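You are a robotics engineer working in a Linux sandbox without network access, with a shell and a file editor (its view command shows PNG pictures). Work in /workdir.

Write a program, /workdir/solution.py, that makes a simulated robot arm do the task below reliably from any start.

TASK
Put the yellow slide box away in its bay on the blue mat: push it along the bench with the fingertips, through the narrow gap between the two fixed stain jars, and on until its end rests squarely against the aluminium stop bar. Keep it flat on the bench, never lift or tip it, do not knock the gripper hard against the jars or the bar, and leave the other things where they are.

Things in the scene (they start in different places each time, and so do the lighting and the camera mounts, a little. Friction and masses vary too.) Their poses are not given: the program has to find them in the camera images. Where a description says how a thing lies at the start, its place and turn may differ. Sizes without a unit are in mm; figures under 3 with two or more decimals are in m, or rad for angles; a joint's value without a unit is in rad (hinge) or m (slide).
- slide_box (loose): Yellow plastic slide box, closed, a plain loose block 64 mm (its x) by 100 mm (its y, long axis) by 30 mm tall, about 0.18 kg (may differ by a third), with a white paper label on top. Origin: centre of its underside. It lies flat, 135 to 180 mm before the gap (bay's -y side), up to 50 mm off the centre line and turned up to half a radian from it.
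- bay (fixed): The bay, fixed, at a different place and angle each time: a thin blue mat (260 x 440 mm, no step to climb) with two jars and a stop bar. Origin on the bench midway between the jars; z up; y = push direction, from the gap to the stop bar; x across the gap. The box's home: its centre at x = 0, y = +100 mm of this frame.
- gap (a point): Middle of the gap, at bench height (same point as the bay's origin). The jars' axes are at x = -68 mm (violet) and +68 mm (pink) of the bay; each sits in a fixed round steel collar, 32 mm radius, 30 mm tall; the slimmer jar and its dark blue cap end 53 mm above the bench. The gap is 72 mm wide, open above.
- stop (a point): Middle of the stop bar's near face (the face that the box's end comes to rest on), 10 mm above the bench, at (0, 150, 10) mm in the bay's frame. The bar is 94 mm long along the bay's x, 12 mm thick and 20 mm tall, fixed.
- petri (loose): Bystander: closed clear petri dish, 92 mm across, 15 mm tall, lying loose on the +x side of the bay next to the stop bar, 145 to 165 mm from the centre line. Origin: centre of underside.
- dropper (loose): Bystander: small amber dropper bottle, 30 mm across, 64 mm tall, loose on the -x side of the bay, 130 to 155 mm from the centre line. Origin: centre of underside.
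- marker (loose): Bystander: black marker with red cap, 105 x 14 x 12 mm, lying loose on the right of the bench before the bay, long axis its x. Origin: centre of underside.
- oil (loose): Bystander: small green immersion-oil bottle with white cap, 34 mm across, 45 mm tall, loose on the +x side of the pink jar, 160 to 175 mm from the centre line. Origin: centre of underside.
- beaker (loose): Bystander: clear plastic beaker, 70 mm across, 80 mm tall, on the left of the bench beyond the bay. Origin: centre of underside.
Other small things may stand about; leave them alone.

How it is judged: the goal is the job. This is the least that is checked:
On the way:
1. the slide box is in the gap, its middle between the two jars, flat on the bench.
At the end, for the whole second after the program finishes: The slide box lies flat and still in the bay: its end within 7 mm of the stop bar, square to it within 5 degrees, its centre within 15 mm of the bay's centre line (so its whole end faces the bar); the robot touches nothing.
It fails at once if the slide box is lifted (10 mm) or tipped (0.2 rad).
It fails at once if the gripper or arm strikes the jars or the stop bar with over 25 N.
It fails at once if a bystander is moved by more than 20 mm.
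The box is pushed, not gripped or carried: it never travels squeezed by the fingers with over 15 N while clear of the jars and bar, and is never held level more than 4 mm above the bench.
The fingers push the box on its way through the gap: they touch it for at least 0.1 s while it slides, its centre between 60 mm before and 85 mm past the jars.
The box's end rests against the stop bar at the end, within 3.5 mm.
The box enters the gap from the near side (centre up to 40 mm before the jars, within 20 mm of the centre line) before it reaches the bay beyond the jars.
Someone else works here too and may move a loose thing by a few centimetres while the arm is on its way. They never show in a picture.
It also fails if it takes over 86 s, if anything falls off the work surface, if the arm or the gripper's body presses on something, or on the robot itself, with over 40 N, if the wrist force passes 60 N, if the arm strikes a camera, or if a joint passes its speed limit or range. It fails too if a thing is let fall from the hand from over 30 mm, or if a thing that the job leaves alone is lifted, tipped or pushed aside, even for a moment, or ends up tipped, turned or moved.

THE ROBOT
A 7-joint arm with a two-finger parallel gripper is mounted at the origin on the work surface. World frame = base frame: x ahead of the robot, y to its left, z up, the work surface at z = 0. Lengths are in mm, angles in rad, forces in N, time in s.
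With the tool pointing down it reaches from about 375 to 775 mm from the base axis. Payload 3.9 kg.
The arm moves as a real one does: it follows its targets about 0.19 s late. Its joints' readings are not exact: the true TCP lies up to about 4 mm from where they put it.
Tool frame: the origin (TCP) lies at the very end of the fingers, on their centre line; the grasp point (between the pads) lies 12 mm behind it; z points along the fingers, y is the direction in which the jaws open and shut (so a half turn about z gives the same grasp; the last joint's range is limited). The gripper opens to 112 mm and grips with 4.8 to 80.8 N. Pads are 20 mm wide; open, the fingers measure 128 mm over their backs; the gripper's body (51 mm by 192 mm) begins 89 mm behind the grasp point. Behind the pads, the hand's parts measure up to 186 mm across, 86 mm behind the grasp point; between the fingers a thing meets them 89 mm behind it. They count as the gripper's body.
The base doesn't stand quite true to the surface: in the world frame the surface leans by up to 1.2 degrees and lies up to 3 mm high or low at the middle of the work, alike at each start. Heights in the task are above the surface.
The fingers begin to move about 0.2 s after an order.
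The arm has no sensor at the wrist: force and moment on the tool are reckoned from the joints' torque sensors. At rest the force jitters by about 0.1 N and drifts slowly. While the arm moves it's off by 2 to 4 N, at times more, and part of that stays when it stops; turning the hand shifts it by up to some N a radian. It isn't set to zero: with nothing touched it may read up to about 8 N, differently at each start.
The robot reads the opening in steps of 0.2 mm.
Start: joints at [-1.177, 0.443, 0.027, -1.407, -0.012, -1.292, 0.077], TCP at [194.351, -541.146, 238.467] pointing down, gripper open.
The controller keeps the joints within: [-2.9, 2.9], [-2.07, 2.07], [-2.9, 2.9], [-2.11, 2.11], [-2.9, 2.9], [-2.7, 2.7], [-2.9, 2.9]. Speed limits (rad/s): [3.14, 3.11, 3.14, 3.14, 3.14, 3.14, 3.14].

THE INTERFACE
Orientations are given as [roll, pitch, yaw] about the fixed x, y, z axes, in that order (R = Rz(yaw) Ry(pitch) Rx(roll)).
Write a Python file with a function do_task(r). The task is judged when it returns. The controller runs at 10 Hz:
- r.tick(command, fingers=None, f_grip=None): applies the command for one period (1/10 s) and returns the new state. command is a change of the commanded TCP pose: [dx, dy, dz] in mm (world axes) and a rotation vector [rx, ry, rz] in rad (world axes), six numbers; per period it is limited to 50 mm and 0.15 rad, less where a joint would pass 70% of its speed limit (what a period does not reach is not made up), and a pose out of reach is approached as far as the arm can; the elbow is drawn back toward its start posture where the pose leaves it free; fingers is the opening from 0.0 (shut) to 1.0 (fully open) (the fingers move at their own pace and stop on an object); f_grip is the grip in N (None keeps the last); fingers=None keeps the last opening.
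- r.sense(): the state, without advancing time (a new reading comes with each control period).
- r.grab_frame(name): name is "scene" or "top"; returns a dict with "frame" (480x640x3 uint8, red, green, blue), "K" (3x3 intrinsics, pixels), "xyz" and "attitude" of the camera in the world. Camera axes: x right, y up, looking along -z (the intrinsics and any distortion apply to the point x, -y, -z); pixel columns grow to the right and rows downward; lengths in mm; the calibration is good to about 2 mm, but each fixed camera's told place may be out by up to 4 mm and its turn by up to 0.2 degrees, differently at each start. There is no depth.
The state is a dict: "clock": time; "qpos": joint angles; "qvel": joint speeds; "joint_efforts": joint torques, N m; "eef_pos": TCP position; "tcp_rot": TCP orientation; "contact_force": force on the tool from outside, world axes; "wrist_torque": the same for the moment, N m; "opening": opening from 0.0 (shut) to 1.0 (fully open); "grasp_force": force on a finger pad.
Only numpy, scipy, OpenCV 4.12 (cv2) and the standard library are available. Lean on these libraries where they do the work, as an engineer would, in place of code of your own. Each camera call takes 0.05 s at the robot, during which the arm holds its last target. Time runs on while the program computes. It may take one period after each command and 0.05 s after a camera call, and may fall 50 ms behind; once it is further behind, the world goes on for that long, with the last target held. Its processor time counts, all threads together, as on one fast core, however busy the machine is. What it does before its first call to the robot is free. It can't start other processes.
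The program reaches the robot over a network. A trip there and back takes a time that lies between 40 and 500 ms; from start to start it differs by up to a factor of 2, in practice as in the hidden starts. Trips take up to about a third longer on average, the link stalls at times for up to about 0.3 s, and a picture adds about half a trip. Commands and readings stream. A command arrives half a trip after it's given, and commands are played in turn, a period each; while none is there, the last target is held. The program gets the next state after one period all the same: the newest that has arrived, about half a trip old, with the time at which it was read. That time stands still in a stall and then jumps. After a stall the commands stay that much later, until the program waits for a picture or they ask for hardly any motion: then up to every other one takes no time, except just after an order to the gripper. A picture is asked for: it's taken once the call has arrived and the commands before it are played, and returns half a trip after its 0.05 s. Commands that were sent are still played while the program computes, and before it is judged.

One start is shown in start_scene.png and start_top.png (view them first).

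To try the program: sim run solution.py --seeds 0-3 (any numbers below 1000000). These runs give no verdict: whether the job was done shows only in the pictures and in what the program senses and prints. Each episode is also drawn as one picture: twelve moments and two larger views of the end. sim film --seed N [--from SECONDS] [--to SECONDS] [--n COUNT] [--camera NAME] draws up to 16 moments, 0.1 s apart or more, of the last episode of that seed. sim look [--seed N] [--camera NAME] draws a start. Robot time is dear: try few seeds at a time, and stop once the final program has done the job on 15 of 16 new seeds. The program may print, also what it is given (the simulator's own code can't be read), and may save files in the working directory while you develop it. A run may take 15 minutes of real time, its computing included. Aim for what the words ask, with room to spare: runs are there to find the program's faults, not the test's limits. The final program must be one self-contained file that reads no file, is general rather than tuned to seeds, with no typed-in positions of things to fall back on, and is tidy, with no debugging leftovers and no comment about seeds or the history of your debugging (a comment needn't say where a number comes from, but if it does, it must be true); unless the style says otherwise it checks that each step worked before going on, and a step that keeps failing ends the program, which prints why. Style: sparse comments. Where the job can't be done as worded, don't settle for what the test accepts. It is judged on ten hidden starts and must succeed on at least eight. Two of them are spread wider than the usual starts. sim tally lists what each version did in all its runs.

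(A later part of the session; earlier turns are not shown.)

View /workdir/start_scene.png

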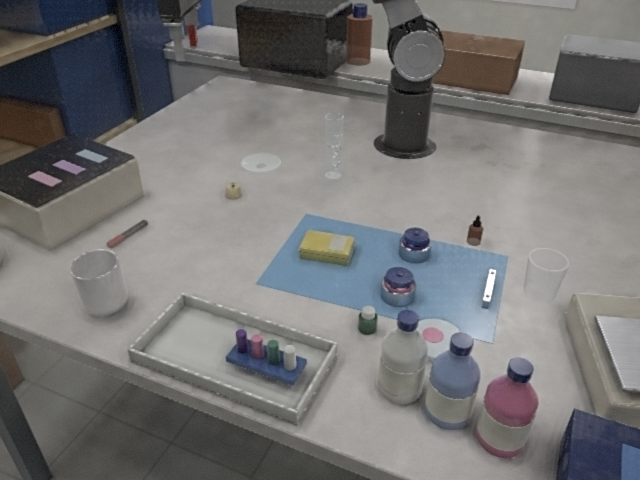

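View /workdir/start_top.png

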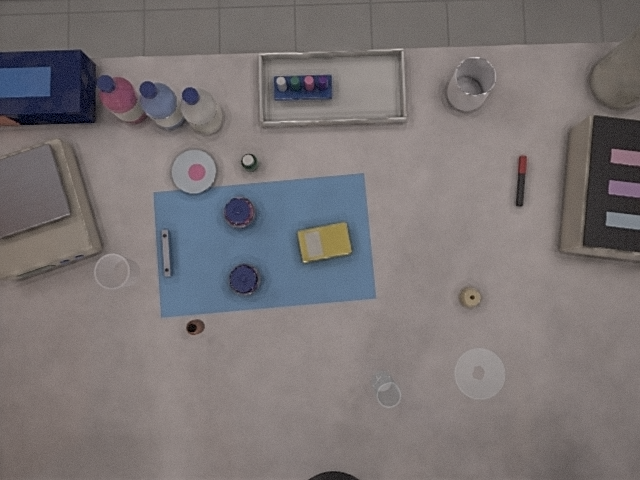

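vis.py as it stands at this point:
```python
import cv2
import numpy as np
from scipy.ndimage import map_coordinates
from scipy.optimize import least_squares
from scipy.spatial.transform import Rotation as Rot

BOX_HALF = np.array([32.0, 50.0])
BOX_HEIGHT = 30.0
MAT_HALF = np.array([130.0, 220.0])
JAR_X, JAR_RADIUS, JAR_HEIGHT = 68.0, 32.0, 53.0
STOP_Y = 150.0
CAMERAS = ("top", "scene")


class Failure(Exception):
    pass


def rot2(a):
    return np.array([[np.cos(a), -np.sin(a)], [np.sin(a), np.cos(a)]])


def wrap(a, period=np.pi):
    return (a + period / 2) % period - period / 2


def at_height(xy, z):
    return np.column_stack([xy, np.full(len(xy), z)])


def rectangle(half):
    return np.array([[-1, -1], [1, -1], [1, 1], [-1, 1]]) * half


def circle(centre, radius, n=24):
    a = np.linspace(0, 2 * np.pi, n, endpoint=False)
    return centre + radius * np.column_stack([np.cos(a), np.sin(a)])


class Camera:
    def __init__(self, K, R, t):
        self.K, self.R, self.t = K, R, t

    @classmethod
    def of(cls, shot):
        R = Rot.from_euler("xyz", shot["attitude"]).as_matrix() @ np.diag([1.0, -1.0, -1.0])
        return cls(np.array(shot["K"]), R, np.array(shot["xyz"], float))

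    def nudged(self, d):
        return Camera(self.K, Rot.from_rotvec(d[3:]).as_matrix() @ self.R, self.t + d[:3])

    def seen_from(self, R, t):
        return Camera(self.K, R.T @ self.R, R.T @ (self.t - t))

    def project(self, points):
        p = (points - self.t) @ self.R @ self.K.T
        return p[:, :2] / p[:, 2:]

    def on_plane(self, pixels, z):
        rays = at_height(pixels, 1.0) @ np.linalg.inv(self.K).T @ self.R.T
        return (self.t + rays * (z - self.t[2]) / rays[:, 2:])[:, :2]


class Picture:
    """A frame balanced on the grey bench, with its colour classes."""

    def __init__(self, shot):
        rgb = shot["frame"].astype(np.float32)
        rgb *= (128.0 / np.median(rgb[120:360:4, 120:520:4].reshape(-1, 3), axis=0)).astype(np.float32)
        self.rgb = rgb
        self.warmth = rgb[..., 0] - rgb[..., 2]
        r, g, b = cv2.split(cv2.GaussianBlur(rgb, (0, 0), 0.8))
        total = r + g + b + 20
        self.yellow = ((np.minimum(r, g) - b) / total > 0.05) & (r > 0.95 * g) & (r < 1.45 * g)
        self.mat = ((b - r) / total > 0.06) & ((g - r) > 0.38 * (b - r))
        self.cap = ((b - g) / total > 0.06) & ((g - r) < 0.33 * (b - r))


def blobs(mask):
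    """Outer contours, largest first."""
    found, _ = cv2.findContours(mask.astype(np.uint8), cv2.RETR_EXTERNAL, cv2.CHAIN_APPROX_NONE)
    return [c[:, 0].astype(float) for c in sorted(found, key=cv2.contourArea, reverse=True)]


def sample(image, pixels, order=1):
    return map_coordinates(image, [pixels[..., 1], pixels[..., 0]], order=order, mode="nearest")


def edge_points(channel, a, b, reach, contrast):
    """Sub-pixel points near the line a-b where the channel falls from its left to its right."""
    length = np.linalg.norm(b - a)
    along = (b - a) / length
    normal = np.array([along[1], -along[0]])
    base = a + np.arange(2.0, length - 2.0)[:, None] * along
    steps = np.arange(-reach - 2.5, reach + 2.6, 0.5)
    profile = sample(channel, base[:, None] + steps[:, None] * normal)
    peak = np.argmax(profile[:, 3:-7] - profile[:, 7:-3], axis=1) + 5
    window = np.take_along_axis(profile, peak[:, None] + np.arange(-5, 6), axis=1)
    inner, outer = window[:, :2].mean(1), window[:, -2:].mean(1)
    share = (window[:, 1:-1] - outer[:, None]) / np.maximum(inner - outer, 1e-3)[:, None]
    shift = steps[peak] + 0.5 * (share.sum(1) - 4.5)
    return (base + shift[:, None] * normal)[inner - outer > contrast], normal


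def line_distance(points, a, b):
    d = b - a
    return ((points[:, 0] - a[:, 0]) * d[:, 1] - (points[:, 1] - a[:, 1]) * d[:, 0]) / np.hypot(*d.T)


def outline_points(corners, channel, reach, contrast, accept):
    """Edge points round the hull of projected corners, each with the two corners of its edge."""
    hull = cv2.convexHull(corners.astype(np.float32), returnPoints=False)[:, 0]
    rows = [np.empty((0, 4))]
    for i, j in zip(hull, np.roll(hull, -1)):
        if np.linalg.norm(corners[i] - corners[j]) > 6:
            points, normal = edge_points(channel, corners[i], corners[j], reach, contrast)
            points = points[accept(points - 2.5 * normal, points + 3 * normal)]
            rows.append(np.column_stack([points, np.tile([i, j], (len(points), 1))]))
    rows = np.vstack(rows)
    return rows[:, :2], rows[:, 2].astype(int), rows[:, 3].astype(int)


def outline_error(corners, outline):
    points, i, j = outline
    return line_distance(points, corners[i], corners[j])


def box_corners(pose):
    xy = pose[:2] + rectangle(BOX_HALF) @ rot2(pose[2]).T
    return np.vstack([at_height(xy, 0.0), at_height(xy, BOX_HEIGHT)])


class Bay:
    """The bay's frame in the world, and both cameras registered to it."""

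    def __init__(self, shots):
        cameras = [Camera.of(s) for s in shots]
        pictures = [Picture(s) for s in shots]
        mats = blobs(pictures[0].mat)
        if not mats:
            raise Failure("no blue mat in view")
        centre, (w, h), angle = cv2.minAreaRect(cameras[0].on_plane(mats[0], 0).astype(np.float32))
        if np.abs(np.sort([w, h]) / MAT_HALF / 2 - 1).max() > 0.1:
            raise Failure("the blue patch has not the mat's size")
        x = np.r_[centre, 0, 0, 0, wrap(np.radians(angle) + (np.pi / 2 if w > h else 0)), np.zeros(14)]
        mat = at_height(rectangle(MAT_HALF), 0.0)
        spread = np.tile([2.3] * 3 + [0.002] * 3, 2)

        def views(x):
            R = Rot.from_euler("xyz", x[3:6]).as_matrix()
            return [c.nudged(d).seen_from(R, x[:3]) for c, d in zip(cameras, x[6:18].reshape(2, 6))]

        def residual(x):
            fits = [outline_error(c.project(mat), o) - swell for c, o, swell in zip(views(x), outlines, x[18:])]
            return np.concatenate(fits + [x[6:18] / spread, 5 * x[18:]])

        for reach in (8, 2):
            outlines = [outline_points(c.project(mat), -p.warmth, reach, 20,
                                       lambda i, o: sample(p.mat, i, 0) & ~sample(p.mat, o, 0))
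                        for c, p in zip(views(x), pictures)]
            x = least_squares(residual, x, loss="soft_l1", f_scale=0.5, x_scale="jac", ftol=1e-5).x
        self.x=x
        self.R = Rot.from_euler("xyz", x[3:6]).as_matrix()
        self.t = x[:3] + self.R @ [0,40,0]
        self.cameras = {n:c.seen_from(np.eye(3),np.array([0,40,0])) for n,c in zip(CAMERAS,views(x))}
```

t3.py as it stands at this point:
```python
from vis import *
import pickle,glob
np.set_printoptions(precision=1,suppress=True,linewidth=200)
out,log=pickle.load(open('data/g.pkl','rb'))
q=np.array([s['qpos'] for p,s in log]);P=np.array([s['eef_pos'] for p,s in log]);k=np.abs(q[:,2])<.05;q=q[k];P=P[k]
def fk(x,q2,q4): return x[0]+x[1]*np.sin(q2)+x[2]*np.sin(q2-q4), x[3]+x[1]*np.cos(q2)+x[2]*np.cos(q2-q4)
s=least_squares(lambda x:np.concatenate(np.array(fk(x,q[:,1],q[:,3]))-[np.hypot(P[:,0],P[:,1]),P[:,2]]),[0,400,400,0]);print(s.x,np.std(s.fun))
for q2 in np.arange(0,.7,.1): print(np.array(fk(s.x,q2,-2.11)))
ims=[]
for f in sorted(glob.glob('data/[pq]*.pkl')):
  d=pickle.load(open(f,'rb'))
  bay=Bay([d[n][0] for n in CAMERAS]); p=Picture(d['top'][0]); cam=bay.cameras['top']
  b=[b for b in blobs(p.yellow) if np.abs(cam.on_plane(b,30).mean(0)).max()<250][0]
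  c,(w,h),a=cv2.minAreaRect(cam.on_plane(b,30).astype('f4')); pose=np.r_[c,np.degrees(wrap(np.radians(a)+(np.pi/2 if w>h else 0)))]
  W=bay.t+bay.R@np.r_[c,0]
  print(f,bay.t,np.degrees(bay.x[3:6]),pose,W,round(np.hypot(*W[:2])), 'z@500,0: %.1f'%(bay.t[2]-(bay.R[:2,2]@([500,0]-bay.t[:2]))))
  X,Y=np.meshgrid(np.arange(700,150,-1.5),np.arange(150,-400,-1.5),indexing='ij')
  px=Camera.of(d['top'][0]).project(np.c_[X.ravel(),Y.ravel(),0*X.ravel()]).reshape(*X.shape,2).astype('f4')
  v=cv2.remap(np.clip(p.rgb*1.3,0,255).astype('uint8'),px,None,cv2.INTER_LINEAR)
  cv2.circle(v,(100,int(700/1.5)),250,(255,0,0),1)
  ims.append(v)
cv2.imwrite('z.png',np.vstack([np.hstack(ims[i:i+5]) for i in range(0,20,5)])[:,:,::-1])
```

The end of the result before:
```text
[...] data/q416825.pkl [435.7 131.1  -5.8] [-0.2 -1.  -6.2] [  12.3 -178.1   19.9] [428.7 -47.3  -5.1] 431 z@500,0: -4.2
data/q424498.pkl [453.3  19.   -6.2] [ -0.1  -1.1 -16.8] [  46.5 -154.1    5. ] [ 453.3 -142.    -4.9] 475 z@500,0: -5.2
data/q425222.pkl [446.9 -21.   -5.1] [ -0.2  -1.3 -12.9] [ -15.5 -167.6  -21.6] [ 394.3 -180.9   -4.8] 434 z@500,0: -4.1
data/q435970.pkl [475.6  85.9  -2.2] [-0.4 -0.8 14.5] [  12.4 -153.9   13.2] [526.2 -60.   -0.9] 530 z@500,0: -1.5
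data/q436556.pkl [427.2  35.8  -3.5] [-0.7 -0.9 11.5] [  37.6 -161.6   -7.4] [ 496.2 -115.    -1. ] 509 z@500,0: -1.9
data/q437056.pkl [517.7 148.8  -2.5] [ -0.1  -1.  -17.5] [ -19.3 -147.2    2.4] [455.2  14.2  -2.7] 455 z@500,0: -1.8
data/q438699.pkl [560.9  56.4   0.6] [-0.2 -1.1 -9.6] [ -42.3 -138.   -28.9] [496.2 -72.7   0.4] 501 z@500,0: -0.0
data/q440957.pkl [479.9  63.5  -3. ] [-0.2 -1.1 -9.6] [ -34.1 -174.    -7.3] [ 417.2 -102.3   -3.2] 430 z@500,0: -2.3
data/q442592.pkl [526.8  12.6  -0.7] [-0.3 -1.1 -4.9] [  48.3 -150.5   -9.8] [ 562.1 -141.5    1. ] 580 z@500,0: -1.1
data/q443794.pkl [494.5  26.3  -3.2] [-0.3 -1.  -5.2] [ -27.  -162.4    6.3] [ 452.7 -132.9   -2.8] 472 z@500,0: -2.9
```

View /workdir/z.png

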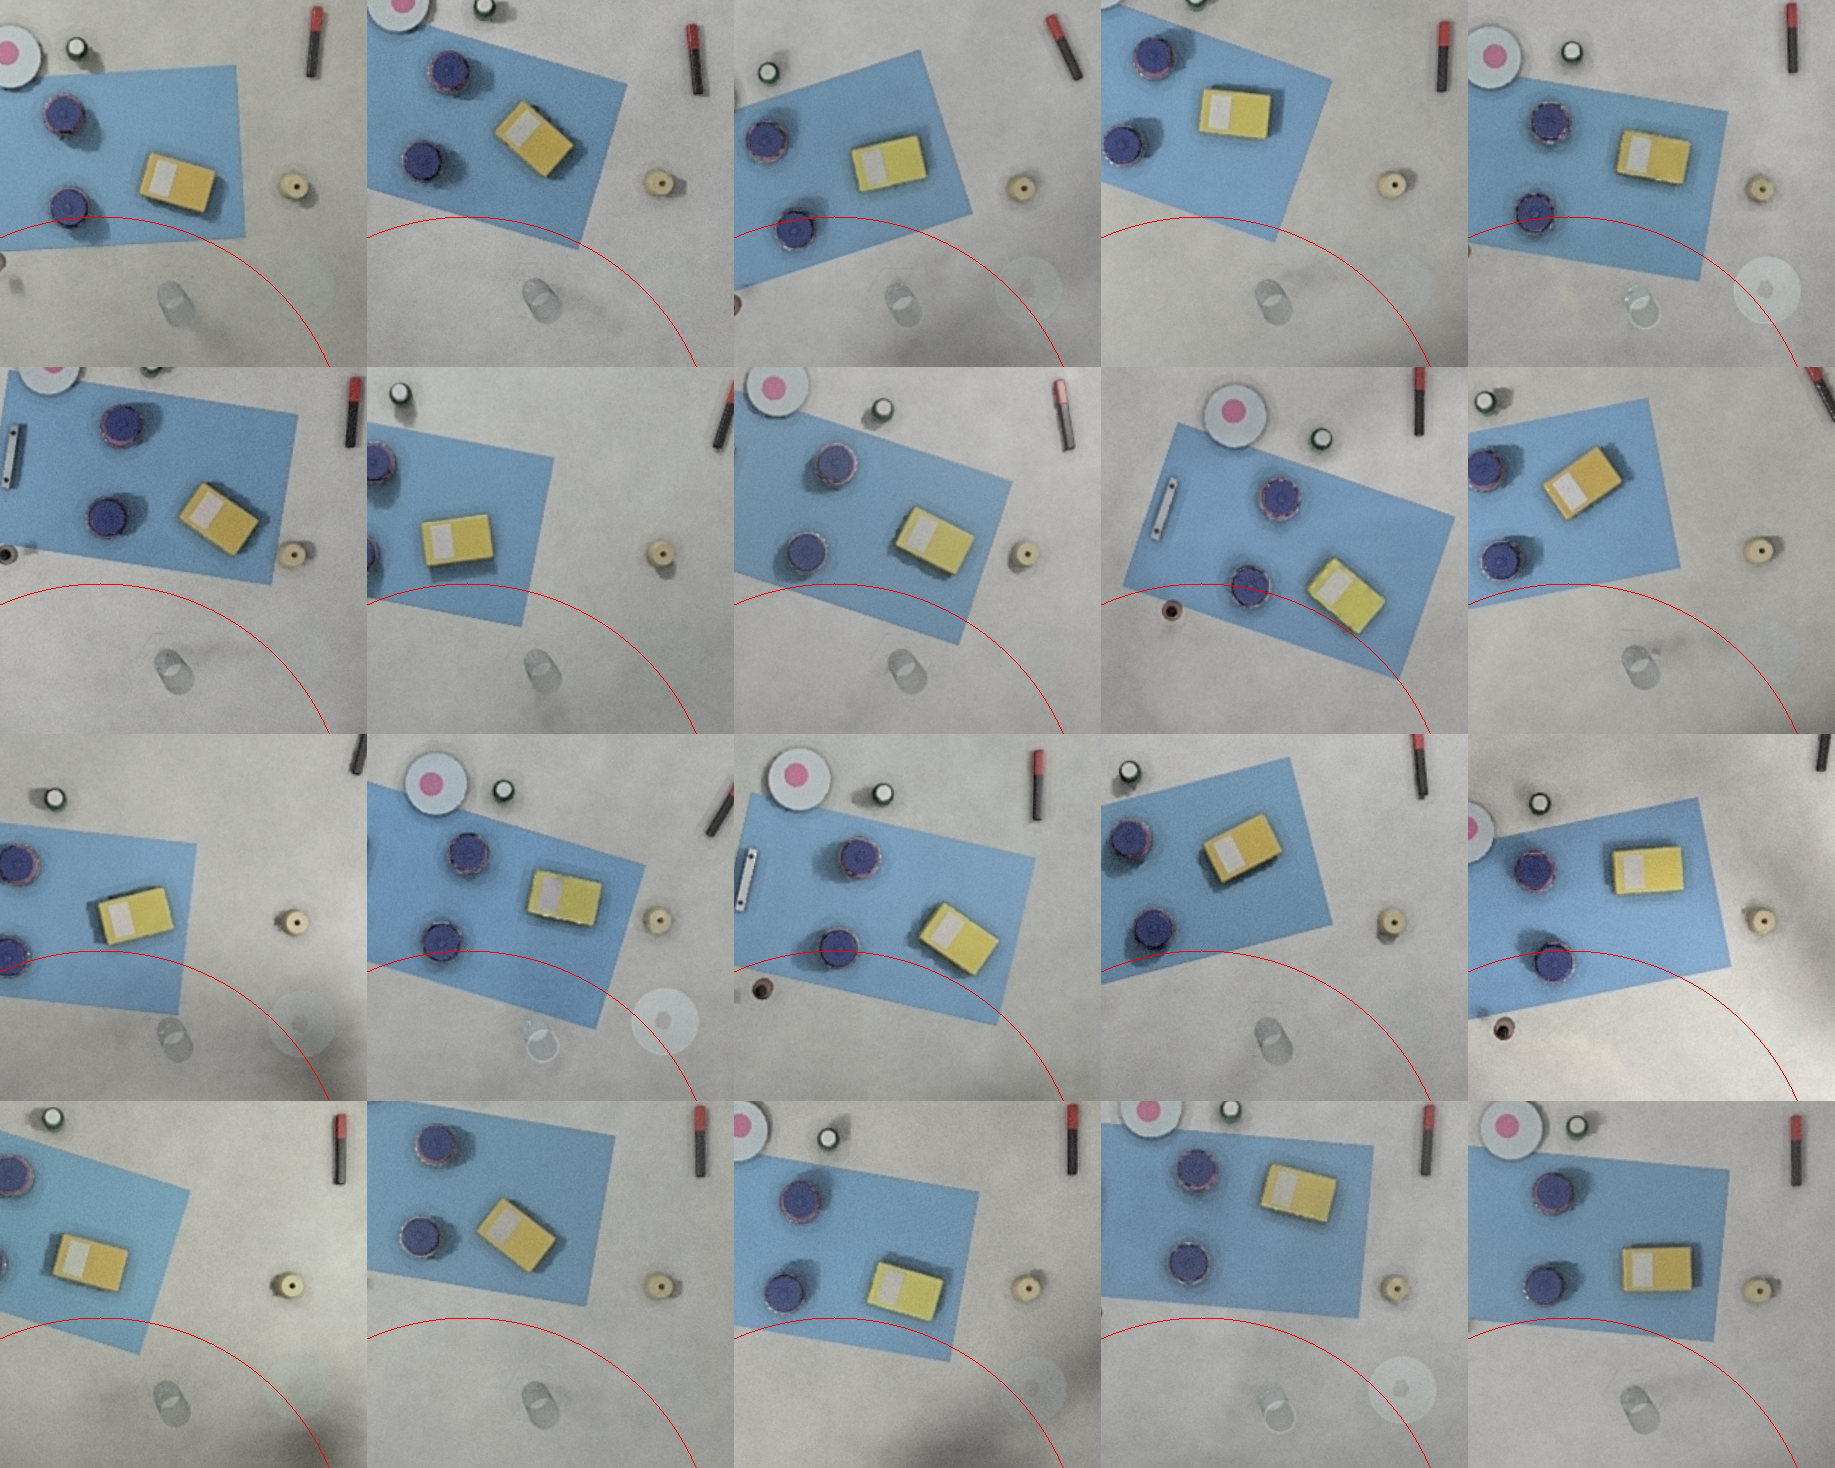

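```bash
cd /workdir; cat > solution.py <<'E'
"""Push the slide box between the stain jars and up to the stop bar.

The two fingers, held apart, serve as a flat pusher. Pushes on the box's sides line it up
with the gap; a push on its rear end, steered by the scene camera, takes it home.
Poses are (x, y, turn) in the bay's frame.
"""
from dataclasses import dataclass
from itertools import product

import cv2
import numpy as np
from scipy.ndimage import map_coordinates
from scipy.optimize import least_squares
from scipy.spatial.transform import Rotation as Rot

BOX_HALF, BOX_HEIGHT = np.array([32.0, 50.0]), 30.0
MAT_HALF, MAT_CENTRE = np.array([130.0, 220.0]), np.array([0.0, -40.0])
JARS, JAR_RADIUS, JAR_HEIGHT = np.array([[-68.0, 0.0], [68.0, 0.0]]), 32.0, 53.0
BAR_HALF, BAR_CENTRE, BAR_HEIGHT = np.array([47.0, 6.0]), np.array([0.0, 156.0]), 20.0
HOME_Y = 100.0
ENTRY_Y = -80.0
CAMERAS = ("top", "scene")

FULL_OPENING, FINGER_THICKNESS, PAD_HALF = 112.0, 8.0, 10.0
PUSH_Z, HOVER_Z, TRAVEL_Z = 13.0, 50.0, 95.0
STANDOFF = 15.0
UPRIGHT_REACH, HAND_LENGTH, MAX_LEAN = 450.0, 370.0, 0.36
PUSH_SPEED, AIR_SPEED = 45.0, 250.0
BLOCKED_FORCE, SEATED_FORCE = 15.0, 6.0
MAX_APPROACHES, LAST_APPROACH_TIME = 8, 68.0


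class Failure(Exception):
    """The job cannot go on."""


class Setback(Exception):
    """A step went wrong; lift the hand and plan again."""


# ---------------------------------------------------------------- geometry

def rot2(a):
    return np.array([[np.cos(a), -np.sin(a)], [np.sin(a), np.cos(a)]])


def wrap(a):
    return (a + np.pi / 2) % np.pi - np.pi / 2


def place(pose, points):
    return pose[:2] + points @ rot2(pose[2]).T


def local(pose, points):
    return (points - pose[:2]) @ rot2(pose[2])


def at_height(xy, z):
    return np.column_stack([xy, np.full(len(xy), z)])


def prism(xy, low, high):
    return np.vstack([at_height(xy, low), at_height(xy, high)])


def rectangle(half):
    return np.array([[-1, -1], [1, -1], [1, 1], [-1, 1]]) * half


def circle(centre, radius):
    a = np.linspace(0, 2 * np.pi, 16, endpoint=False)
    return centre + radius * np.column_stack([np.cos(a), np.sin(a)])


def box_corners(pose):
    return prism(place(pose, rectangle(BOX_HALF)), 0.0, BOX_HEIGHT)


def box_distance(pose, points):
    return np.linalg.norm(np.maximum(np.abs(local(pose, points)) - BOX_HALF, 0), axis=1)


def jar_clearance(pose):
    return box_distance(pose, JARS).min() - JAR_RADIUS


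def displacement(twist):
    """Change of pose, in the box's own frame, from constant twists (vx, vy, turn)."""
    vx, vy, w = np.moveaxis(twist, -1, 0)
    s, c = np.sinc(w / np.pi), w / 2 * np.sinc(w / 2 / np.pi) ** 2
    return np.stack([s * vx - c * vy, c * vx + s * vy, w], axis=-1)


def moved(pose, change):
    return np.concatenate([place(pose, change[..., :2]), pose[2] + change[..., 2:]], axis=-1)


def twist_between(a, b):
    w = b[2] - a[2]
    return np.r_[rot2(-w / 2) @ local(a, b[:2]) / np.sinc(w / 2 / np.pi), w]


def sweep(pose, twist, n=12):
    return moved(pose, displacement(np.linspace(0, 1, n)[:, None] * twist))


def pose_gap(a, b):
    return np.linalg.norm(a[:2] - b[:2]) + BOX_HALF[1] * abs(wrap(a[2] - b[2]))


# ---------------------------------------------------------------- vision

@dataclass
class Camera:
    K: np.ndarray
    R: np.ndarray
    t: np.ndarray

    @classmethod
    def of(cls, shot):
        R = Rot.from_euler("xyz", shot["attitude"]).as_matrix() @ np.diag([1.0, -1.0, -1.0])
        return cls(np.array(shot["K"]), R, np.array(shot["xyz"], float))

    def nudged(self, d):
        return Camera(self.K, Rot.from_rotvec(d[3:]).as_matrix() @ self.R, self.t + d[:3])

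    def in_frame(self, R, t):
        return Camera(self.K, R.T @ self.R, R.T @ (self.t - t))

    def project(self, points):
        p = (points - self.t) @ self.R @ self.K.T
        return p[:, :2] / p[:, 2:]

    def on_plane(self, pixels, z):
        rays = at_height(pixels, 1.0) @ np.linalg.inv(self.K).T @ self.R.T
        return (self.t + rays * (z - self.t[2]) / rays[:, 2:])[:, :2]

    def silhouette(self, solids, margin=0):
        mask = np.zeros((480, 640), np.uint8)
        for solid in solids:
            cv2.fillConvexPoly(mask, cv2.convexHull(np.round(self.project(solid)).astype(np.int32)), 1)
        return cv2.dilate(mask, np.ones((2 * margin + 1,) * 2, np.uint8)) > 0


class Picture:
    """A frame, white-balanced on the grey bench, and its colour classes."""

    def __init__(self, shot):
        rgb = shot["frame"].astype(np.float32)
        rgb *= 128 / np.median(rgb[120:360:4, 120:520:4].reshape(-1, 3), axis=0)
        self.warmth = rgb[..., 0] - rgb[..., 2]
        r, g, b = cv2.split(cv2.GaussianBlur(rgb, (0, 0), 0.8))
        total = r + g + b + 20
        self.yellow = (np.minimum(r, g) - b > 0.05 * total) & (r > 0.9 * g) & (r < 1.45 * g)
        self.mat = (b - r > 0.05 * total) & (g - r > 0.38 * (b - r))
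        self.cap = (b - g > 0.05 * total) & (g - r < 0.33 * (b - r))
        self.odd = (r - b > 0.06 * total) | (total < 130)


def blobs(mask):
    found, _ = cv2.findContours(mask.astype(np.uint8), cv2.RETR_EXTERNAL, cv2.CHAIN_APPROX_NONE)
    return [c[:, 0].astype(float) for c in sorted(found, key=cv2.contourArea, reverse=True)]


def sample(image, pixels, order=0):
    return map_coordinates(image, [pixels[..., 1], pixels[..., 0]], order=order, mode="nearest")


def hull_edges(corners):
    hull = cv2.convexHull(corners.astype(np.float32), returnPoints=False)[:, 0]
    return hull, np.roll(hull, -1)


def line_distance(points, a, b):
    d, p = b - a, points - a
    return (p[..., 0] * d[..., 1] - p[..., 1] * d[..., 0]) / np.linalg.norm(d, axis=-1)


def edge_points(channel, a, b, reach):
    """Sub-pixel points near the hull edge a-b where the channel falls going outward."""
    length = np.linalg.norm(b - a)
    along = (b - a) / length
    normal = np.array([along[1], -along[0]])
    base = a + np.arange(2.0, length - 2.0)[:, None] * along
    steps = np.arange(-reach - 2.5, reach + 2.6, 0.5)
    profile = sample(channel, base[:, None] + steps[:, None] * normal, order=1)
    peak = np.argmax(profile[:, 3:-7] - profile[:, 7:-3], axis=1) + 5
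    window = np.take_along_axis(profile, peak[:, None] + np.arange(-5, 6), axis=1)
    inner, outer = window[:, :2].mean(1), window[:, -2:].mean(1)
    share = (window[:, 1:-1] - outer[:, None]) / np.maximum(inner - outer, 1e-3)[:, None]
    shift = steps[peak] + 0.5 * (share.sum(1) - 4.5)
    return (base + shift[:, None] * normal)[inner - outer > 20], normal


def trace_outline(corners, channel, reach, inside, outside):
    """Edge points round the projected corners' hull, each with the two corners of its edge."""
    rows = [np.empty((0, 4))]
    for i, j in zip(*hull_edges(corners)):
        if np.linalg.norm(corners[i] - corners[j]) > 6:
            points, normal = edge_points(channel, corners[i], corners[j], reach)
            points = points[sample(inside, points - 2.5 * normal) & sample(outside, points + 3 * normal)]
            rows.append(np.column_stack([points, np.tile([i, j], (len(points), 1))]))
    rows = np.vstack(rows)
    return rows[:, :2], rows[:, 2].astype(int), rows[:, 3].astype(int)


def outline_error(corners, outline):
    points, i, j = outline
    return line_distance(points, corners[i], corners[j])


def register_bay(cameras, pictures):
    """Fit the mat's outline in both views: the bay's pose, and the cameras in its frame."""
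    patches = blobs(pictures[0].mat)
    if not patches:
        raise Setback("no blue mat in view")
    centre, size, angle = cv2.minAreaRect(cameras[0].on_plane(patches[0], 0).astype(np.float32))
    if np.abs(np.sort(size) / (2 * MAT_HALF) - 1).max() > 0.1:
        raise Setback("the blue patch is not the size of the mat")
    angle = np.radians(angle) + (np.pi / 2 if size[0] > size[1] else 0)

    def frame(x):
        return Rot.from_euler("xyz", x[3:6]).as_matrix(), x[:3]

    def views(x):
        return [c.nudged(d).in_frame(*frame(x)) for c, d in zip(cameras, x[6:18].reshape(2, 6))]

    def caps_seen(x):
        discs = [at_height(circle(jar, 15.0), JAR_HEIGHT) for jar in JARS]
        return min(pictures[0].cap[views(x)[0].silhouette([d])].mean() for d in discs)

    def residual(x):
        fits = [outline_error(c.project(mat), o) - swell for c, o, swell in zip(views(x), outlines, x[18:])]
        return np.concatenate(fits + [x[6:18] / camera_spread, 5 * x[18:]])

    # x: the bay's pose, a correction to each camera's pose, each view's edge bias
    x = max((np.r_[centre - rot2(a) @ MAT_CENTRE, 0, 0, 0, a, np.zeros(14)]
             for a in (angle, angle + np.pi)), key=caps_seen)
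    mat = at_height(MAT_CENTRE + rectangle(MAT_HALF), 0.0)
    camera_spread = np.tile([2.3] * 3 + [0.002] * 3, 2)
    for reach in (8, 2):
        outlines = [trace_outline(c.project(mat), -p.warmth, reach, p.mat, ~p.mat)
                    for c, p in zip(views(x), pictures)]
        if min(len(o[0]) for o in outlines) < 120:
            raise Setback("too little of the mat's edge is in view")
        x = least_squares(residual, x, loss="soft_l1", f_scale=0.5, x_scale="jac", ftol=1e-5).x
    if caps_seen(x) < 0.4:
        raise Setback("the jars are not where the mat puts them")
    return *frame(x), views(x)


class Eyes:
    def __init__(self, robot):
        self.robot = robot
        shots = [robot.grab_frame(name) for name in CAMERAS]
        pictures = [Picture(s) for s in shots]
        self.R, self.t, cameras = register_bay([Camera.of(s) for s in shots], pictures)
        self.cameras = dict(zip(CAMERAS, cameras))
        self.fixtures = [prism(circle(jar, JAR_RADIUS), 0, BOX_HEIGHT + 8) for jar in JARS]
        self.fixtures += [prism(circle(jar, 0.8 * JAR_RADIUS), 0, JAR_HEIGHT) for jar in JARS]
        self.fixtures.append(prism(BAR_CENTRE + rectangle(BAR_HALF), 0, BAR_HEIGHT))
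        self.swell = {name: 0.0 for name in CAMERAS}
        self.box = np.zeros(3)
        self.fit_box(dict(zip(CAMERAS, pictures)), [], learn_swell=True)
        self.clutter = self.find_clutter(cameras[0], pictures[0])

    def find_clutter(self, camera, picture):
        mask = picture.odd & ~camera.silhouette(self.fixtures + [box_corners(self.box)], 5)
        mask = cv2.morphologyEx(mask.astype(np.uint8), cv2.MORPH_OPEN, np.ones((3, 3), np.uint8))
        points = camera.on_plane(np.argwhere(mask)[::2, ::-1], 15.0)
        return points[(np.abs(points - MAT_CENTRE) < MAT_HALF + 100).all(1) & ~sample(picture.mat, camera.project(at_height(points, 15.0)))]

    def look(self, hand, names=("scene",)):
        """Let the arm settle, then find the box."""
        hand.rest()
        for tries_left in (2, 1, 0):
            try:
                return self.fit_box({n: Picture(self.robot.grab_frame(n)) for n in names}, hand.solids())
            except Setback:
                if not tries_left:
                    raise

    def rough_pose(self, camera, picture, hidden):
        """The pose whose outline holds the yellow patch and meets it where it borders the mat."""
        near_mat = camera.silhouette([prism(MAT_CENTRE + rectangle(MAT_HALF + 20), 0, BOX_HEIGHT)])
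        patches = blobs(picture.yellow & near_mat & ~hidden)
        if not patches or len(patches[0]) < 30:
            raise Setback("the box is not in view")
        rim = np.vstack([p for p in patches
                         if len(p) > 15 and np.linalg.norm(p.mean(0) - patches[0].mean(0)) < 35])[::2]
        kernel = np.ones((5, 5), np.uint8)
        free = sample(cv2.dilate(picture.mat.astype(np.uint8), kernel), rim) > 0
        free &= sample(cv2.dilate(hidden.astype(np.uint8), kernel), rim) == 0

        def residual(pose):
            corners = camera.project(box_corners(pose))
            i, j = hull_edges(corners)
            outside = line_distance(rim[:, None], corners[i], corners[j]).max(1) + 1.2
            return np.where(free, outside, np.maximum(outside, 0))

        centre = camera.on_plane(rim.mean(0)[None], 0.6 * BOX_HEIGHT)[0]
        fits = [least_squares(residual, np.r_[centre, self.box[2] + turn], loss="soft_l1",
                              x_scale=[1, 1, 0.02], ftol=1e-3, max_nfev=15) for turn in (0, -0.7, 0.7)]
        return min(fits, key=lambda f: f.cost).x

    def fit_box(self, pictures, hand_solids, learn_swell=False):
        names = list(pictures)
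        cameras = [self.cameras[n] for n in names]
        hidden = [c.silhouette(self.fixtures + hand_solids, 1) for c in cameras]
        rough = self.rough_pose(cameras[0], pictures[names[0]], hidden[0])
        swell = np.array([self.swell[n] for n in names])

        def residual(x):
            corners = box_corners(x[:3])
            fits = [outline_error(c.project(corners), o) - s for c, o, s in zip(cameras, outlines, x[3:])]
            return np.concatenate(fits + [(x[:3] - rough) * [0.1, 0.1, 3], (x[3:] - swell) * (0.5 if learn_swell else 8)])

        x = np.r_[rough, swell]
        for reach in (2.5, 1.5):
            outlines = [trace_outline(c.project(box_corners(x[:3])), p.warmth, reach, p.yellow & ~h, p.mat & ~h)
                        for c, p, h in zip(cameras, pictures.values(), hidden)]
            fit = least_squares(residual, x, loss="soft_l1", f_scale=0.4, x_scale="jac", ftol=1e-4)
            x = fit.x
        count = sum(len(o[0]) for o in outlines)
        if count < 15 or np.median(np.abs(fit.fun[:count])) > 0.7:
            raise Setback("the box's outline does not fit the picture")
        if learn_swell:
            self.swell = dict(zip(names, x[3:]))
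        self.box = np.r_[x[:2], wrap(x[2])]
        return self.box


# ---------------------------------------------------------------- planning

@dataclass(frozen=True)
class Face:
    """A side of the box, given by the direction of a push on it in the box's frame."""
    heading: float
    depth: float
    half_width: float

    @property
    def span(self):
        return self.half_width - 8.0

    @property
    def axes(self):
        return rot2(self.heading)

    def tips(self, pose, gap):
        behind = -self.depth - PAD_HALF - gap
        return place(pose, np.array([[behind, 4 - self.span], [behind, self.span - 4]]) @ self.axes.T)

    def holds(self, twist):
        """Whether friction with the bench keeps the box flat against both fingers on this twist."""
        v = twist[:2] @ self.axes
        feet = rectangle(np.array([self.depth, self.half_width]))
        slide = v + twist[2] * feet[:, ::-1] * [-1, 1]
        slide /= np.linalg.norm(slide, axis=1, keepdims=True) + 1e-9
        ahead, across = slide.mean(0)
        moment = np.mean(feet[:, 0] * slide[:, 1] - feet[:, 1] * slide[:, 0])
        return abs(across) < 0.3 * ahead and abs(moment + self.depth * across) < (self.span - 10) * ahead


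REAR = Face(np.pi / 2, BOX_HALF[1], BOX_HALF[0])
FACES = (REAR, Face(-np.pi / 2, BOX_HALF[1], BOX_HALF[0]), Face(0.0, *BOX_HALF), Face(np.pi, *BOX_HALF))


def stable_pushes():
    pushes = []
    for face in FACES:
        curvatures = np.linspace(-1, 1, 15) * (0.02 if face.half_width > face.depth else 0.007)
        for slip, curvature in product((-0.25, 0.0, 0.25), curvatures):
            unit = np.r_[face.axes @ [1.0, slip], curvature]
            if face.holds(unit):
                pushes += [(face, unit * length) for length in np.arange(8.0, 100.0, 4.0)]
    return pushes


PUSHES = stable_pushes()
TWISTS = np.array([twist for _, twist in PUSHES])
CHANGES = displacement(TWISTS)
EFFORTS = 0.04 * np.linalg.norm(TWISTS[:, :2], axis=1) + 0.15 * np.abs(TWISTS[:, :2]).min(1)
EXTRA_PUSH_COST = 8.0


def misalignment(poses):
    x, y, turn = poses.T
    return np.abs(x) + 80 * np.abs(turn) + 0.4 * np.maximum(y + 135, 0) + 0.3 * np.maximum(-175 - y, 0)


def fingers_fit(face, pose, gap, clutter):
    tips = face.tips(pose, gap)[:, None]
    return (np.linalg.norm(tips - JARS, axis=2).min() > JAR_RADIUS + 18
            and np.linalg.norm(tips - clutter, axis=2).min(initial=np.inf) > 20)


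def push_is_clear(box, face, twist, clutter):
    room = min(5.0, jar_clearance(box) - 0.1)
    return fingers_fit(face, box, STANDOFF, clutter) and all(
        jar_clearance(pose) > room and fingers_fit(face, pose, 0.0, clutter)
        and box_distance(pose, clutter).min(initial=np.inf) > 4 for pose in sweep(box, twist, 6))


def steer_target(box, y):
    """The pose on the centre line by which a push from the rear should have the box straight."""
    return np.array([0.0, max(y, box[1] + 25), 0.0])


def lined_up(box):
    if box[1] > ENTRY_Y - 15:
        return abs(box[0]) < 6 and abs(box[2]) < 0.1
    twist = twist_between(box, steer_target(box, ENTRY_Y))
    return REAR.holds(twist) and all(jar_clearance(pose) > 3 for pose in sweep(box, twist))


def plan_push(box, clutter):
    """The first push of the best one or two that line the box up with the gap."""
    ends = moved(box, CHANGES)
    then = np.array([(misalignment(moved(end, CHANGES)) + EFFORTS).min() for end in ends])
    too_near = 0.5 * np.maximum(ends[:, 1] + 115, 0)
    cost = EFFORTS + np.minimum(misalignment(ends), then + too_near + EXTRA_PUSH_COST)
    for i in np.argsort(cost):
        if push_is_clear(box, *PUSHES[i], clutter):
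            return PUSHES[i]
    raise Failure("no room for the fingers beside the box")


# ---------------------------------------------------------------- the arm

class Hand:
    """Moves the tool through stances (x, y, z, yaw, lean x, lean y) in the bay's frame."""

    def __init__(self, robot, R, t):
        self.robot, self.R, self.t = robot, R, t
        self.base = (-R.T @ t)[:2]
        self.opening = FULL_OPENING
        self.adopt_reading()
        axis = R.T @ self.attitude.apply([1, 0, 0])
        self.stance = np.r_[R.T @ (self.position - t), np.arctan2(axis[1], axis[0]), 0, 0]
        outward = self.stance[:2] - self.base
        bearing = np.arctan2(outward[1], outward[0])
        self.stance[3] = bearing + 2 * wrap((self.stance[3] - bearing) / 2)

    def adopt_reading(self):
        state = self.robot.sense()
        self.position, self.attitude = np.array(state["eef_pos"]), Rot.from_euler("xyz", state["tcp_rot"])

    def force(self):
        return self.R.T @ self.robot.sense()["contact_force"]

    @staticmethod
    def tool_axes(stance):
        ahead, across = stance[4:] @ rot2(stance[3])
        return Rot.from_euler("ZXY", [stance[3], -across, ahead]).as_matrix() @ np.diag([1.0, -1.0, -1.0])

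    def solids(self):
        """Padded outlines of the fingers and the body, for masking pictures."""
        offset = self.opening / 2 + FINGER_THICKNESS / 2
        parts = [prism(rectangle(np.array([14.0, 9.0])) + [0, side * offset], -100, 4) for side in (-1, 1)]
        parts.append(prism(rectangle(np.array([30.0, 100.0])), -220, -94))
        return [self.stance[:3] + part @ self.tool_axes(self.stance).T for part in parts]

    def stance_at(self, box, face, offset):
        """The stance at the face, offset (ahead, across) from where the fingers touch its middle."""
        heading = box[2] + face.heading
        axes = rot2(heading)
        xy = box[:2] + axes @ (np.array([-face.depth - PAD_HALF, 0]) + offset)
        reach = np.linalg.norm(xy - self.base)
        outward = (xy - self.base) / reach @ axes
        # The tips lead a little. Near the base the wrist leans outward to spare the elbow's range.
        lean = np.array([-0.06, 0.0])
        needed = min((UPRIGHT_REACH - reach) / HAND_LENGTH, MAX_LEAN) - lean @ outward
        way = outward * ([1, 0.15] if face.half_width > face.depth else [0.3, 1])
        lean += way * max(needed, 0) / (way @ outward)
        z = PUSH_Z + 0.6 * (PAD_HALF * abs(lean[0]) + face.span * abs(lean[1]))
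        xy -= axes[:, 0] * max(lean[0], 0) * (BOX_HEIGHT - z)
        return np.r_[xy, z, self.stance[3] + wrap(heading - self.stance[3]), axes @ lean]

    def offset_from(self, box, face):
        offset = np.zeros(2)
        for _ in range(2):
            offset += (self.stance - self.stance_at(box, face, offset))[:2] @ rot2(box[2] + face.heading)
        return offset

    def command(self, stance):
        position = self.t + self.R @ stance[:3]
        attitude = Rot.from_matrix(self.R @ self.tool_axes(stance))
        change = np.r_[position - self.position, (attitude * self.attitude.inv()).as_rotvec()]
        self.robot.tick(change, self.opening / FULL_OPENING)
        self.stance, self.position, self.attitude = stance, position, attitude

    def glide(self, stances, speed, guarded=False):
        path = np.vstack([self.stance, stances])
        steps = np.diff(path, axis=0)
        times = np.maximum(np.linalg.norm(steps[:, :3], axis=1) / speed,
                           np.linalg.norm(steps[:, 3:] * [1, 3, 3], axis=1) / 1.1)
        times = np.r_[0, np.cumsum(times + 1e-6)]
        u = np.linspace(0, 1, int(np.ceil(15 * times[-1] + (times[-1] > 0.1))) + 1)[1:]
        start_force, done = self.force(), [path[0]]
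        for at in u * u * (3 - 2 * u) * times[-1]:
            done.append(np.array([np.interp(at, times, column) for column in path.T]))
            self.command(done[-1])
            if guarded and np.linalg.norm(self.force() - start_force) > BLOCKED_FORCE:
                for stance in done[::-3][1:4]:
                    self.command(stance)
                raise Setback("the hand met something")

    def rest(self):
        for _ in range(4):
            self.command(self.stance)

    def lifted(self, z):
        return np.r_[self.stance[:2], max(z, self.stance[2]), self.stance[3:]]

    def hover(self, stance, face):
        """Go over the top of everything to just above the stance, with the fingers spread for the face."""
        goal = stance.copy()
        outward = goal[:2] - self.base
        bearing = np.arctan2(outward[1], outward[0])
        goal[3] = bearing + wrap(goal[3] - bearing)
        self.glide(self.lifted(TRAVEL_Z), 150)
        self.opening = 2 * (face.span - FINGER_THICKNESS)
        goal[2] = (TRAVEL_Z + self.stance[2]) / 2
        self.glide(goal, AIR_SPEED)
        goal[2] = HOVER_Z
        self.glide(goal, 150)

    def check_arrival(self):
        for _ in range(12):
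            state = self.robot.sense()
            turn = (Rot.from_euler("xyz", state["tcp_rot"]) * self.attitude.inv()).magnitude()
            if (np.linalg.norm(state["eef_pos"] - self.position) < 3 and turn < 0.015
                    and abs(state["opening"] * FULL_OPENING - self.opening) < 2):
                return
            self.command(self.stance)
        self.adopt_reading()
        self.stance = np.r_[self.R.T @ (self.position - self.t), self.stance[3:]]
        raise Setback("the hand did not reach its place")

    def back_off(self, heading):
        stance = self.stance.copy()
        stance[:2] -= 10 * rot2(heading)[:, 0]
        self.glide(stance, PUSH_SPEED)


# ---------------------------------------------------------------- the job

class Job:
    def __init__(self, robot):
        self.robot = robot
        self.eyes = self.survey()
        self.hand = Hand(robot, self.eyes.R, self.eyes.t)

    def survey(self):
        for _ in range(3):
            try:
                return Eyes(self.robot)
            except Setback as setback:
                reason = setback
        raise Failure(reason)

    def look(self, names=("scene",)):
        return self.eyes.look(self.hand, names)

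    def get_behind(self, box, face):
        """Lower the fingers behind the face, checking that the box stays where it was."""
        standoff = np.array([-STANDOFF, 0.0])
        self.hand.hover(self.hand.stance_at(box, face, standoff), face)
        seen = self.look()
        self.hand.check_arrival()
        if pose_gap(seen, box) > 6:
            raise Setback("the box has been moved")
        force = self.hand.force()
        self.hand.glide(self.hand.stance_at(seen, face, standoff), 60, guarded=True)
        seen = self.look()
        if np.linalg.norm(self.hand.force() - force) > BLOCKED_FORCE:
            raise Setback("the fingers came down on something")
        if pose_gap(seen, box) > 8:
            raise Setback("the box has been moved")
        return seen

    def push(self, box, face, twist, offset):
        stances = [self.hand.stance_at(pose, face, offset) for pose in sweep(box, twist)]
        self.hand.glide(stances, PUSH_SPEED, guarded=True)

    def line_up(self, box):
        face, twist = plan_push(box, self.eyes.clutter)
        box = self.get_behind(box, face)
        self.push(box, face, twist, np.zeros(2))
        self.hand.back_off(box[2] + twist[2] + face.heading)
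        self.look()

    def push_through(self, box):
        """Push from the rear in legs, steering after each look, until the box is just short of the bar."""
        box = self.get_behind(box, REAR)
        last_y = HOME_Y - 3
        offset, leg = np.zeros(2), 14.0
        for _ in range(25):
            if box[1] > last_y - 10:
                return box
            twist = twist_between(box, steer_target(box, max(ENTRY_Y, box[1] + leg)))
            twist *= min(leg, last_y - 8 - box[1] + 1) / twist[1]
            twist = np.clip(twist, *np.outer([-twist[1], twist[1]], [0.3, 1, 0.006]))
            if min(jar_clearance(pose) for pose in sweep(box, twist)) < 0.5:
                twist *= min(1, 3 / twist[1])
            force = self.hand.force()
            self.push(box, REAR, twist, offset)
            expected = moved(box, displacement(twist))
            if expected[1] > last_y - 10:
                return expected
            box = self.look()
            if np.linalg.norm(self.hand.force() - force) > BLOCKED_FORCE:
                raise Setback("the box is caught")
            offset = self.hand.offset_from(box, REAR)
            if np.abs(offset).max() > 13 or not (lined_up(box) or box[1] < ENTRY_Y - 35 or box[1] > ENTRY_Y):
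                raise Setback("the box has strayed from its path")
            leg = np.interp(box[1], [-150, -110, -60, -20, 20], [35, 24, 22, 45, 70])
        raise Setback("the box does not advance")

    def seat(self, box):
        """Inch on until the bar pushes back."""
        offset = self.hand.offset_from(box, REAR)
        self.settle()
        free = self.hand.force()[1]
        for y in np.r_[max(box[1], HOME_Y - 2):HOME_Y + 7:0.8]:
            self.hand.glide(self.hand.stance_at(np.array([box[0], y, 0.0]), REAR, offset), 15)
            self.settle()
            if free - self.hand.force()[1] > SEATED_FORCE:
                return
        raise Setback("the bar was not felt")

    def settle(self):
        self.hand.rest()
        # A picture returns only once every command has been played.
        self.robot.grab_frame("scene")

    def is_home(self):
        away = self.hand.lifted(TRAVEL_Z)
        self.hand.glide(away, 150)
        away[1] -= 170
        self.hand.glide(away, AIR_SPEED)
        x, y, turn = self.look(CAMERAS[::-1])
        return abs(x) < 10 and abs(y - HOME_Y) < 2.5 and abs(turn) < 0.05

    def run(self):
        for _ in range(MAX_APPROACHES):
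            if self.robot.sense()["clock"] > LAST_APPROACH_TIME:
                raise Failure("out of time")
            box = self.eyes.box
            try:
                if not (box[1] > 0 or lined_up(box)) or not fingers_fit(REAR, box, STANDOFF, self.eyes.clutter) and box[1] < ENTRY_Y:
                    self.line_up(box)
                    continue
                self.seat(self.push_through(box))
                self.hand.back_off(REAR.heading)
                if self.is_home():
                    return
                print("the box is not yet home")
            except Setback as setback:
                print(f"trying again: {setback}")
                self.recover()
        raise Failure("the box is not home after repeated tries")

    def recover(self):
        if self.hand.stance[2] < BOX_HEIGHT:
            away = self.hand.stance[:2] - self.eyes.box[:2]
            self.hand.back_off(np.arctan2(-away[1], -away[0]))
        self.hand.glide(self.hand.lifted(TRAVEL_Z), 150)
        try:
            self.look()
        except Setback as setback:
            raise Failure(setback)


def do_task(r):
    try:
        Job(r).run()
        print("the box rests against the stop bar")
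    except Failure as failure:
        print(f"giving up: {failure}")
E
cat > t4.py <<'E'
import time;t=time.time()
from solution import *
print(time.time()-t,len(PUSHES))
import pickle,glob
np.set_printoptions(precision=2,suppress=True,linewidth=200)
class R:
    def grab_frame(s,n): return d[n][0]
for f in sorted(glob.glob('data/[pq]*.pkl')):
    d=pickle.load(open(f,'rb')); t=time.time(); e=Eyes(R()); t1=time.time(); b=e.box.copy(); e.box=np.zeros(3)
    s=e.fit_box({'scene':Picture(d['scene'][0])},[]); t2=time.time()
    print(f[5:],b,(s-b)*[1,1,57],np.array(list(e.swell.values())),len(e.clutter),'%.2f %.2f'%(t1-t,t2-t1),end=' ')
    for k in range(4):
        if lined_up(b): break
        t=time.time();fa,tw=plan_push(b,e.clutter); b=moved(b,displacement(tw)); print('|',FACES.index(fa),b,'%.2f'%(time.time()-t),end='')
    print()
E
OMP_NUM_THREADS=1 python3 t4.py
```

```text
1.7098145484924316 2576
p0.pkl [ -40.69 -160.56   -0.34] [0.36 0.2  0.01] [ 0.02 -0.73] 239 0.39 0.11 
p1.pkl [  10.37 -146.93   -0.44] [-0.47  0.37  0.05] [-0.11 -0.81] 335 0.34 0.12 | 3 [ -20.05 -137.35   -0.17] 0.56
p2.pkl [ -18.73 -161.2    -0.09] [-0.11 -0.17 -0.1 ] [ 0.09 -0.68] 265 0.38 0.10 
p3.pkl [  31.71 -138.75    0.23] [-0.28 -0.06 -0.02] [-0.06 -0.78] 93 0.67 0.13 | 3 [  -0.05 -141.71   -0.04] 0.48
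p4.pkl [  43.08 -157.74   -0.02] [ 0.34 -0.25 -0.39] [-0.03 -0.83] 246 0.38 0.11 | 3 [  -0.91 -156.75   -0.02] 0.44
p5.pkl [ -44.43 -163.03   -0.45] [-0.03  0.57  0.01] [-0.34 -0.79] 379 0.27 0.09 
q403075.pkl [ -20.05 -141.19    0.32] [ 0.31 -0.43  0.23] [ 0.04 -0.78] 96 0.26 0.08 | 2 [  -1.33 -132.74    0.04] 0.41
q410727.pkl [   7.4  -173.42   -0.16] [-0.21  0.35  0.02] [-0.24 -0.72] 161 0.27 0.08 
q412361.pkl [ -35.23 -138.42   -0.38] [-0.05  0.48 -0.26] [-0.18 -0.83] 129 0.28 0.10 | 2 [  -0.01 -144.52    0.03] 0.48
q413507.pkl [  21.4  -138.54    0.42] [-0.09  0.5   0.18] [ 0.03 -0.79] 123 0.31 0.10 
q416825.pkl [  12.49 -178.92    0.36] [ 0.5  -0.24  1.  ] [ 0.15 -0.59] 166 0.30 0.08 
q424498.pkl [  47.   -154.76    0.08] [0.67 0.66 0.01] [ 0.19 -0.81] 140 0.29 0.10 | 3 [  -0.96 -155.21   -0.06] 0.52
q425222.pkl [ -15.12 -170.15   -0.39] [ 0.47  1.31 -0.07] [-0.22 -0.79] 140 0.35 0.11 
q435970.pkl [  13.81 -155.37    0.22] [ 0.11 -0.33  0.85] [ 0.03 -0.57] 228 0.28 0.12 
q436556.pkl [  36.94 -162.84   -0.13] [-0.15  0.02  0.74] [-0.06 -0.9 ] 277 0.30 0.09 | 3 [   1.06 -160.01   -0.03] 0.51
q437056.pkl [ -18.99 -147.62    0.04] [-0.08  0.08  0.03] [ 0.02 -0.86] 68 0.32 0.09 | 2 [   1.01 -147.4    -0.02] 0.49
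q438699.pkl [ -41.98 -137.21   -0.5 ] [-0.14  0.14 -0.26] [-0.03 -0.84] 134 0.27 0.09 | 2 [   0.24 -147.82    0.01] 0.41
q440957.pkl [ -34.88 -174.13   -0.12] [-0.03  0.12 -0.12] [-0.01 -0.8 ] 174 0.31 0.09 | 2 [   1.03 -176.55   -0.02] 0.44
q442592.pkl [  49.25 -151.58   -0.17] [-0.29 -0.12 -0.08] [-0.28 -0.85] 257 0.24 0.10 | 3 [   1.53 -146.73   -0.03] 0.41
q443794.pkl [ -28.15 -162.7     0.12] [ 0.05  0.06 -0.11] [-0.06 -0.61] 281 0.31 0.08 | 2 [  -0.24 -160.57    0.04] 0.44
```

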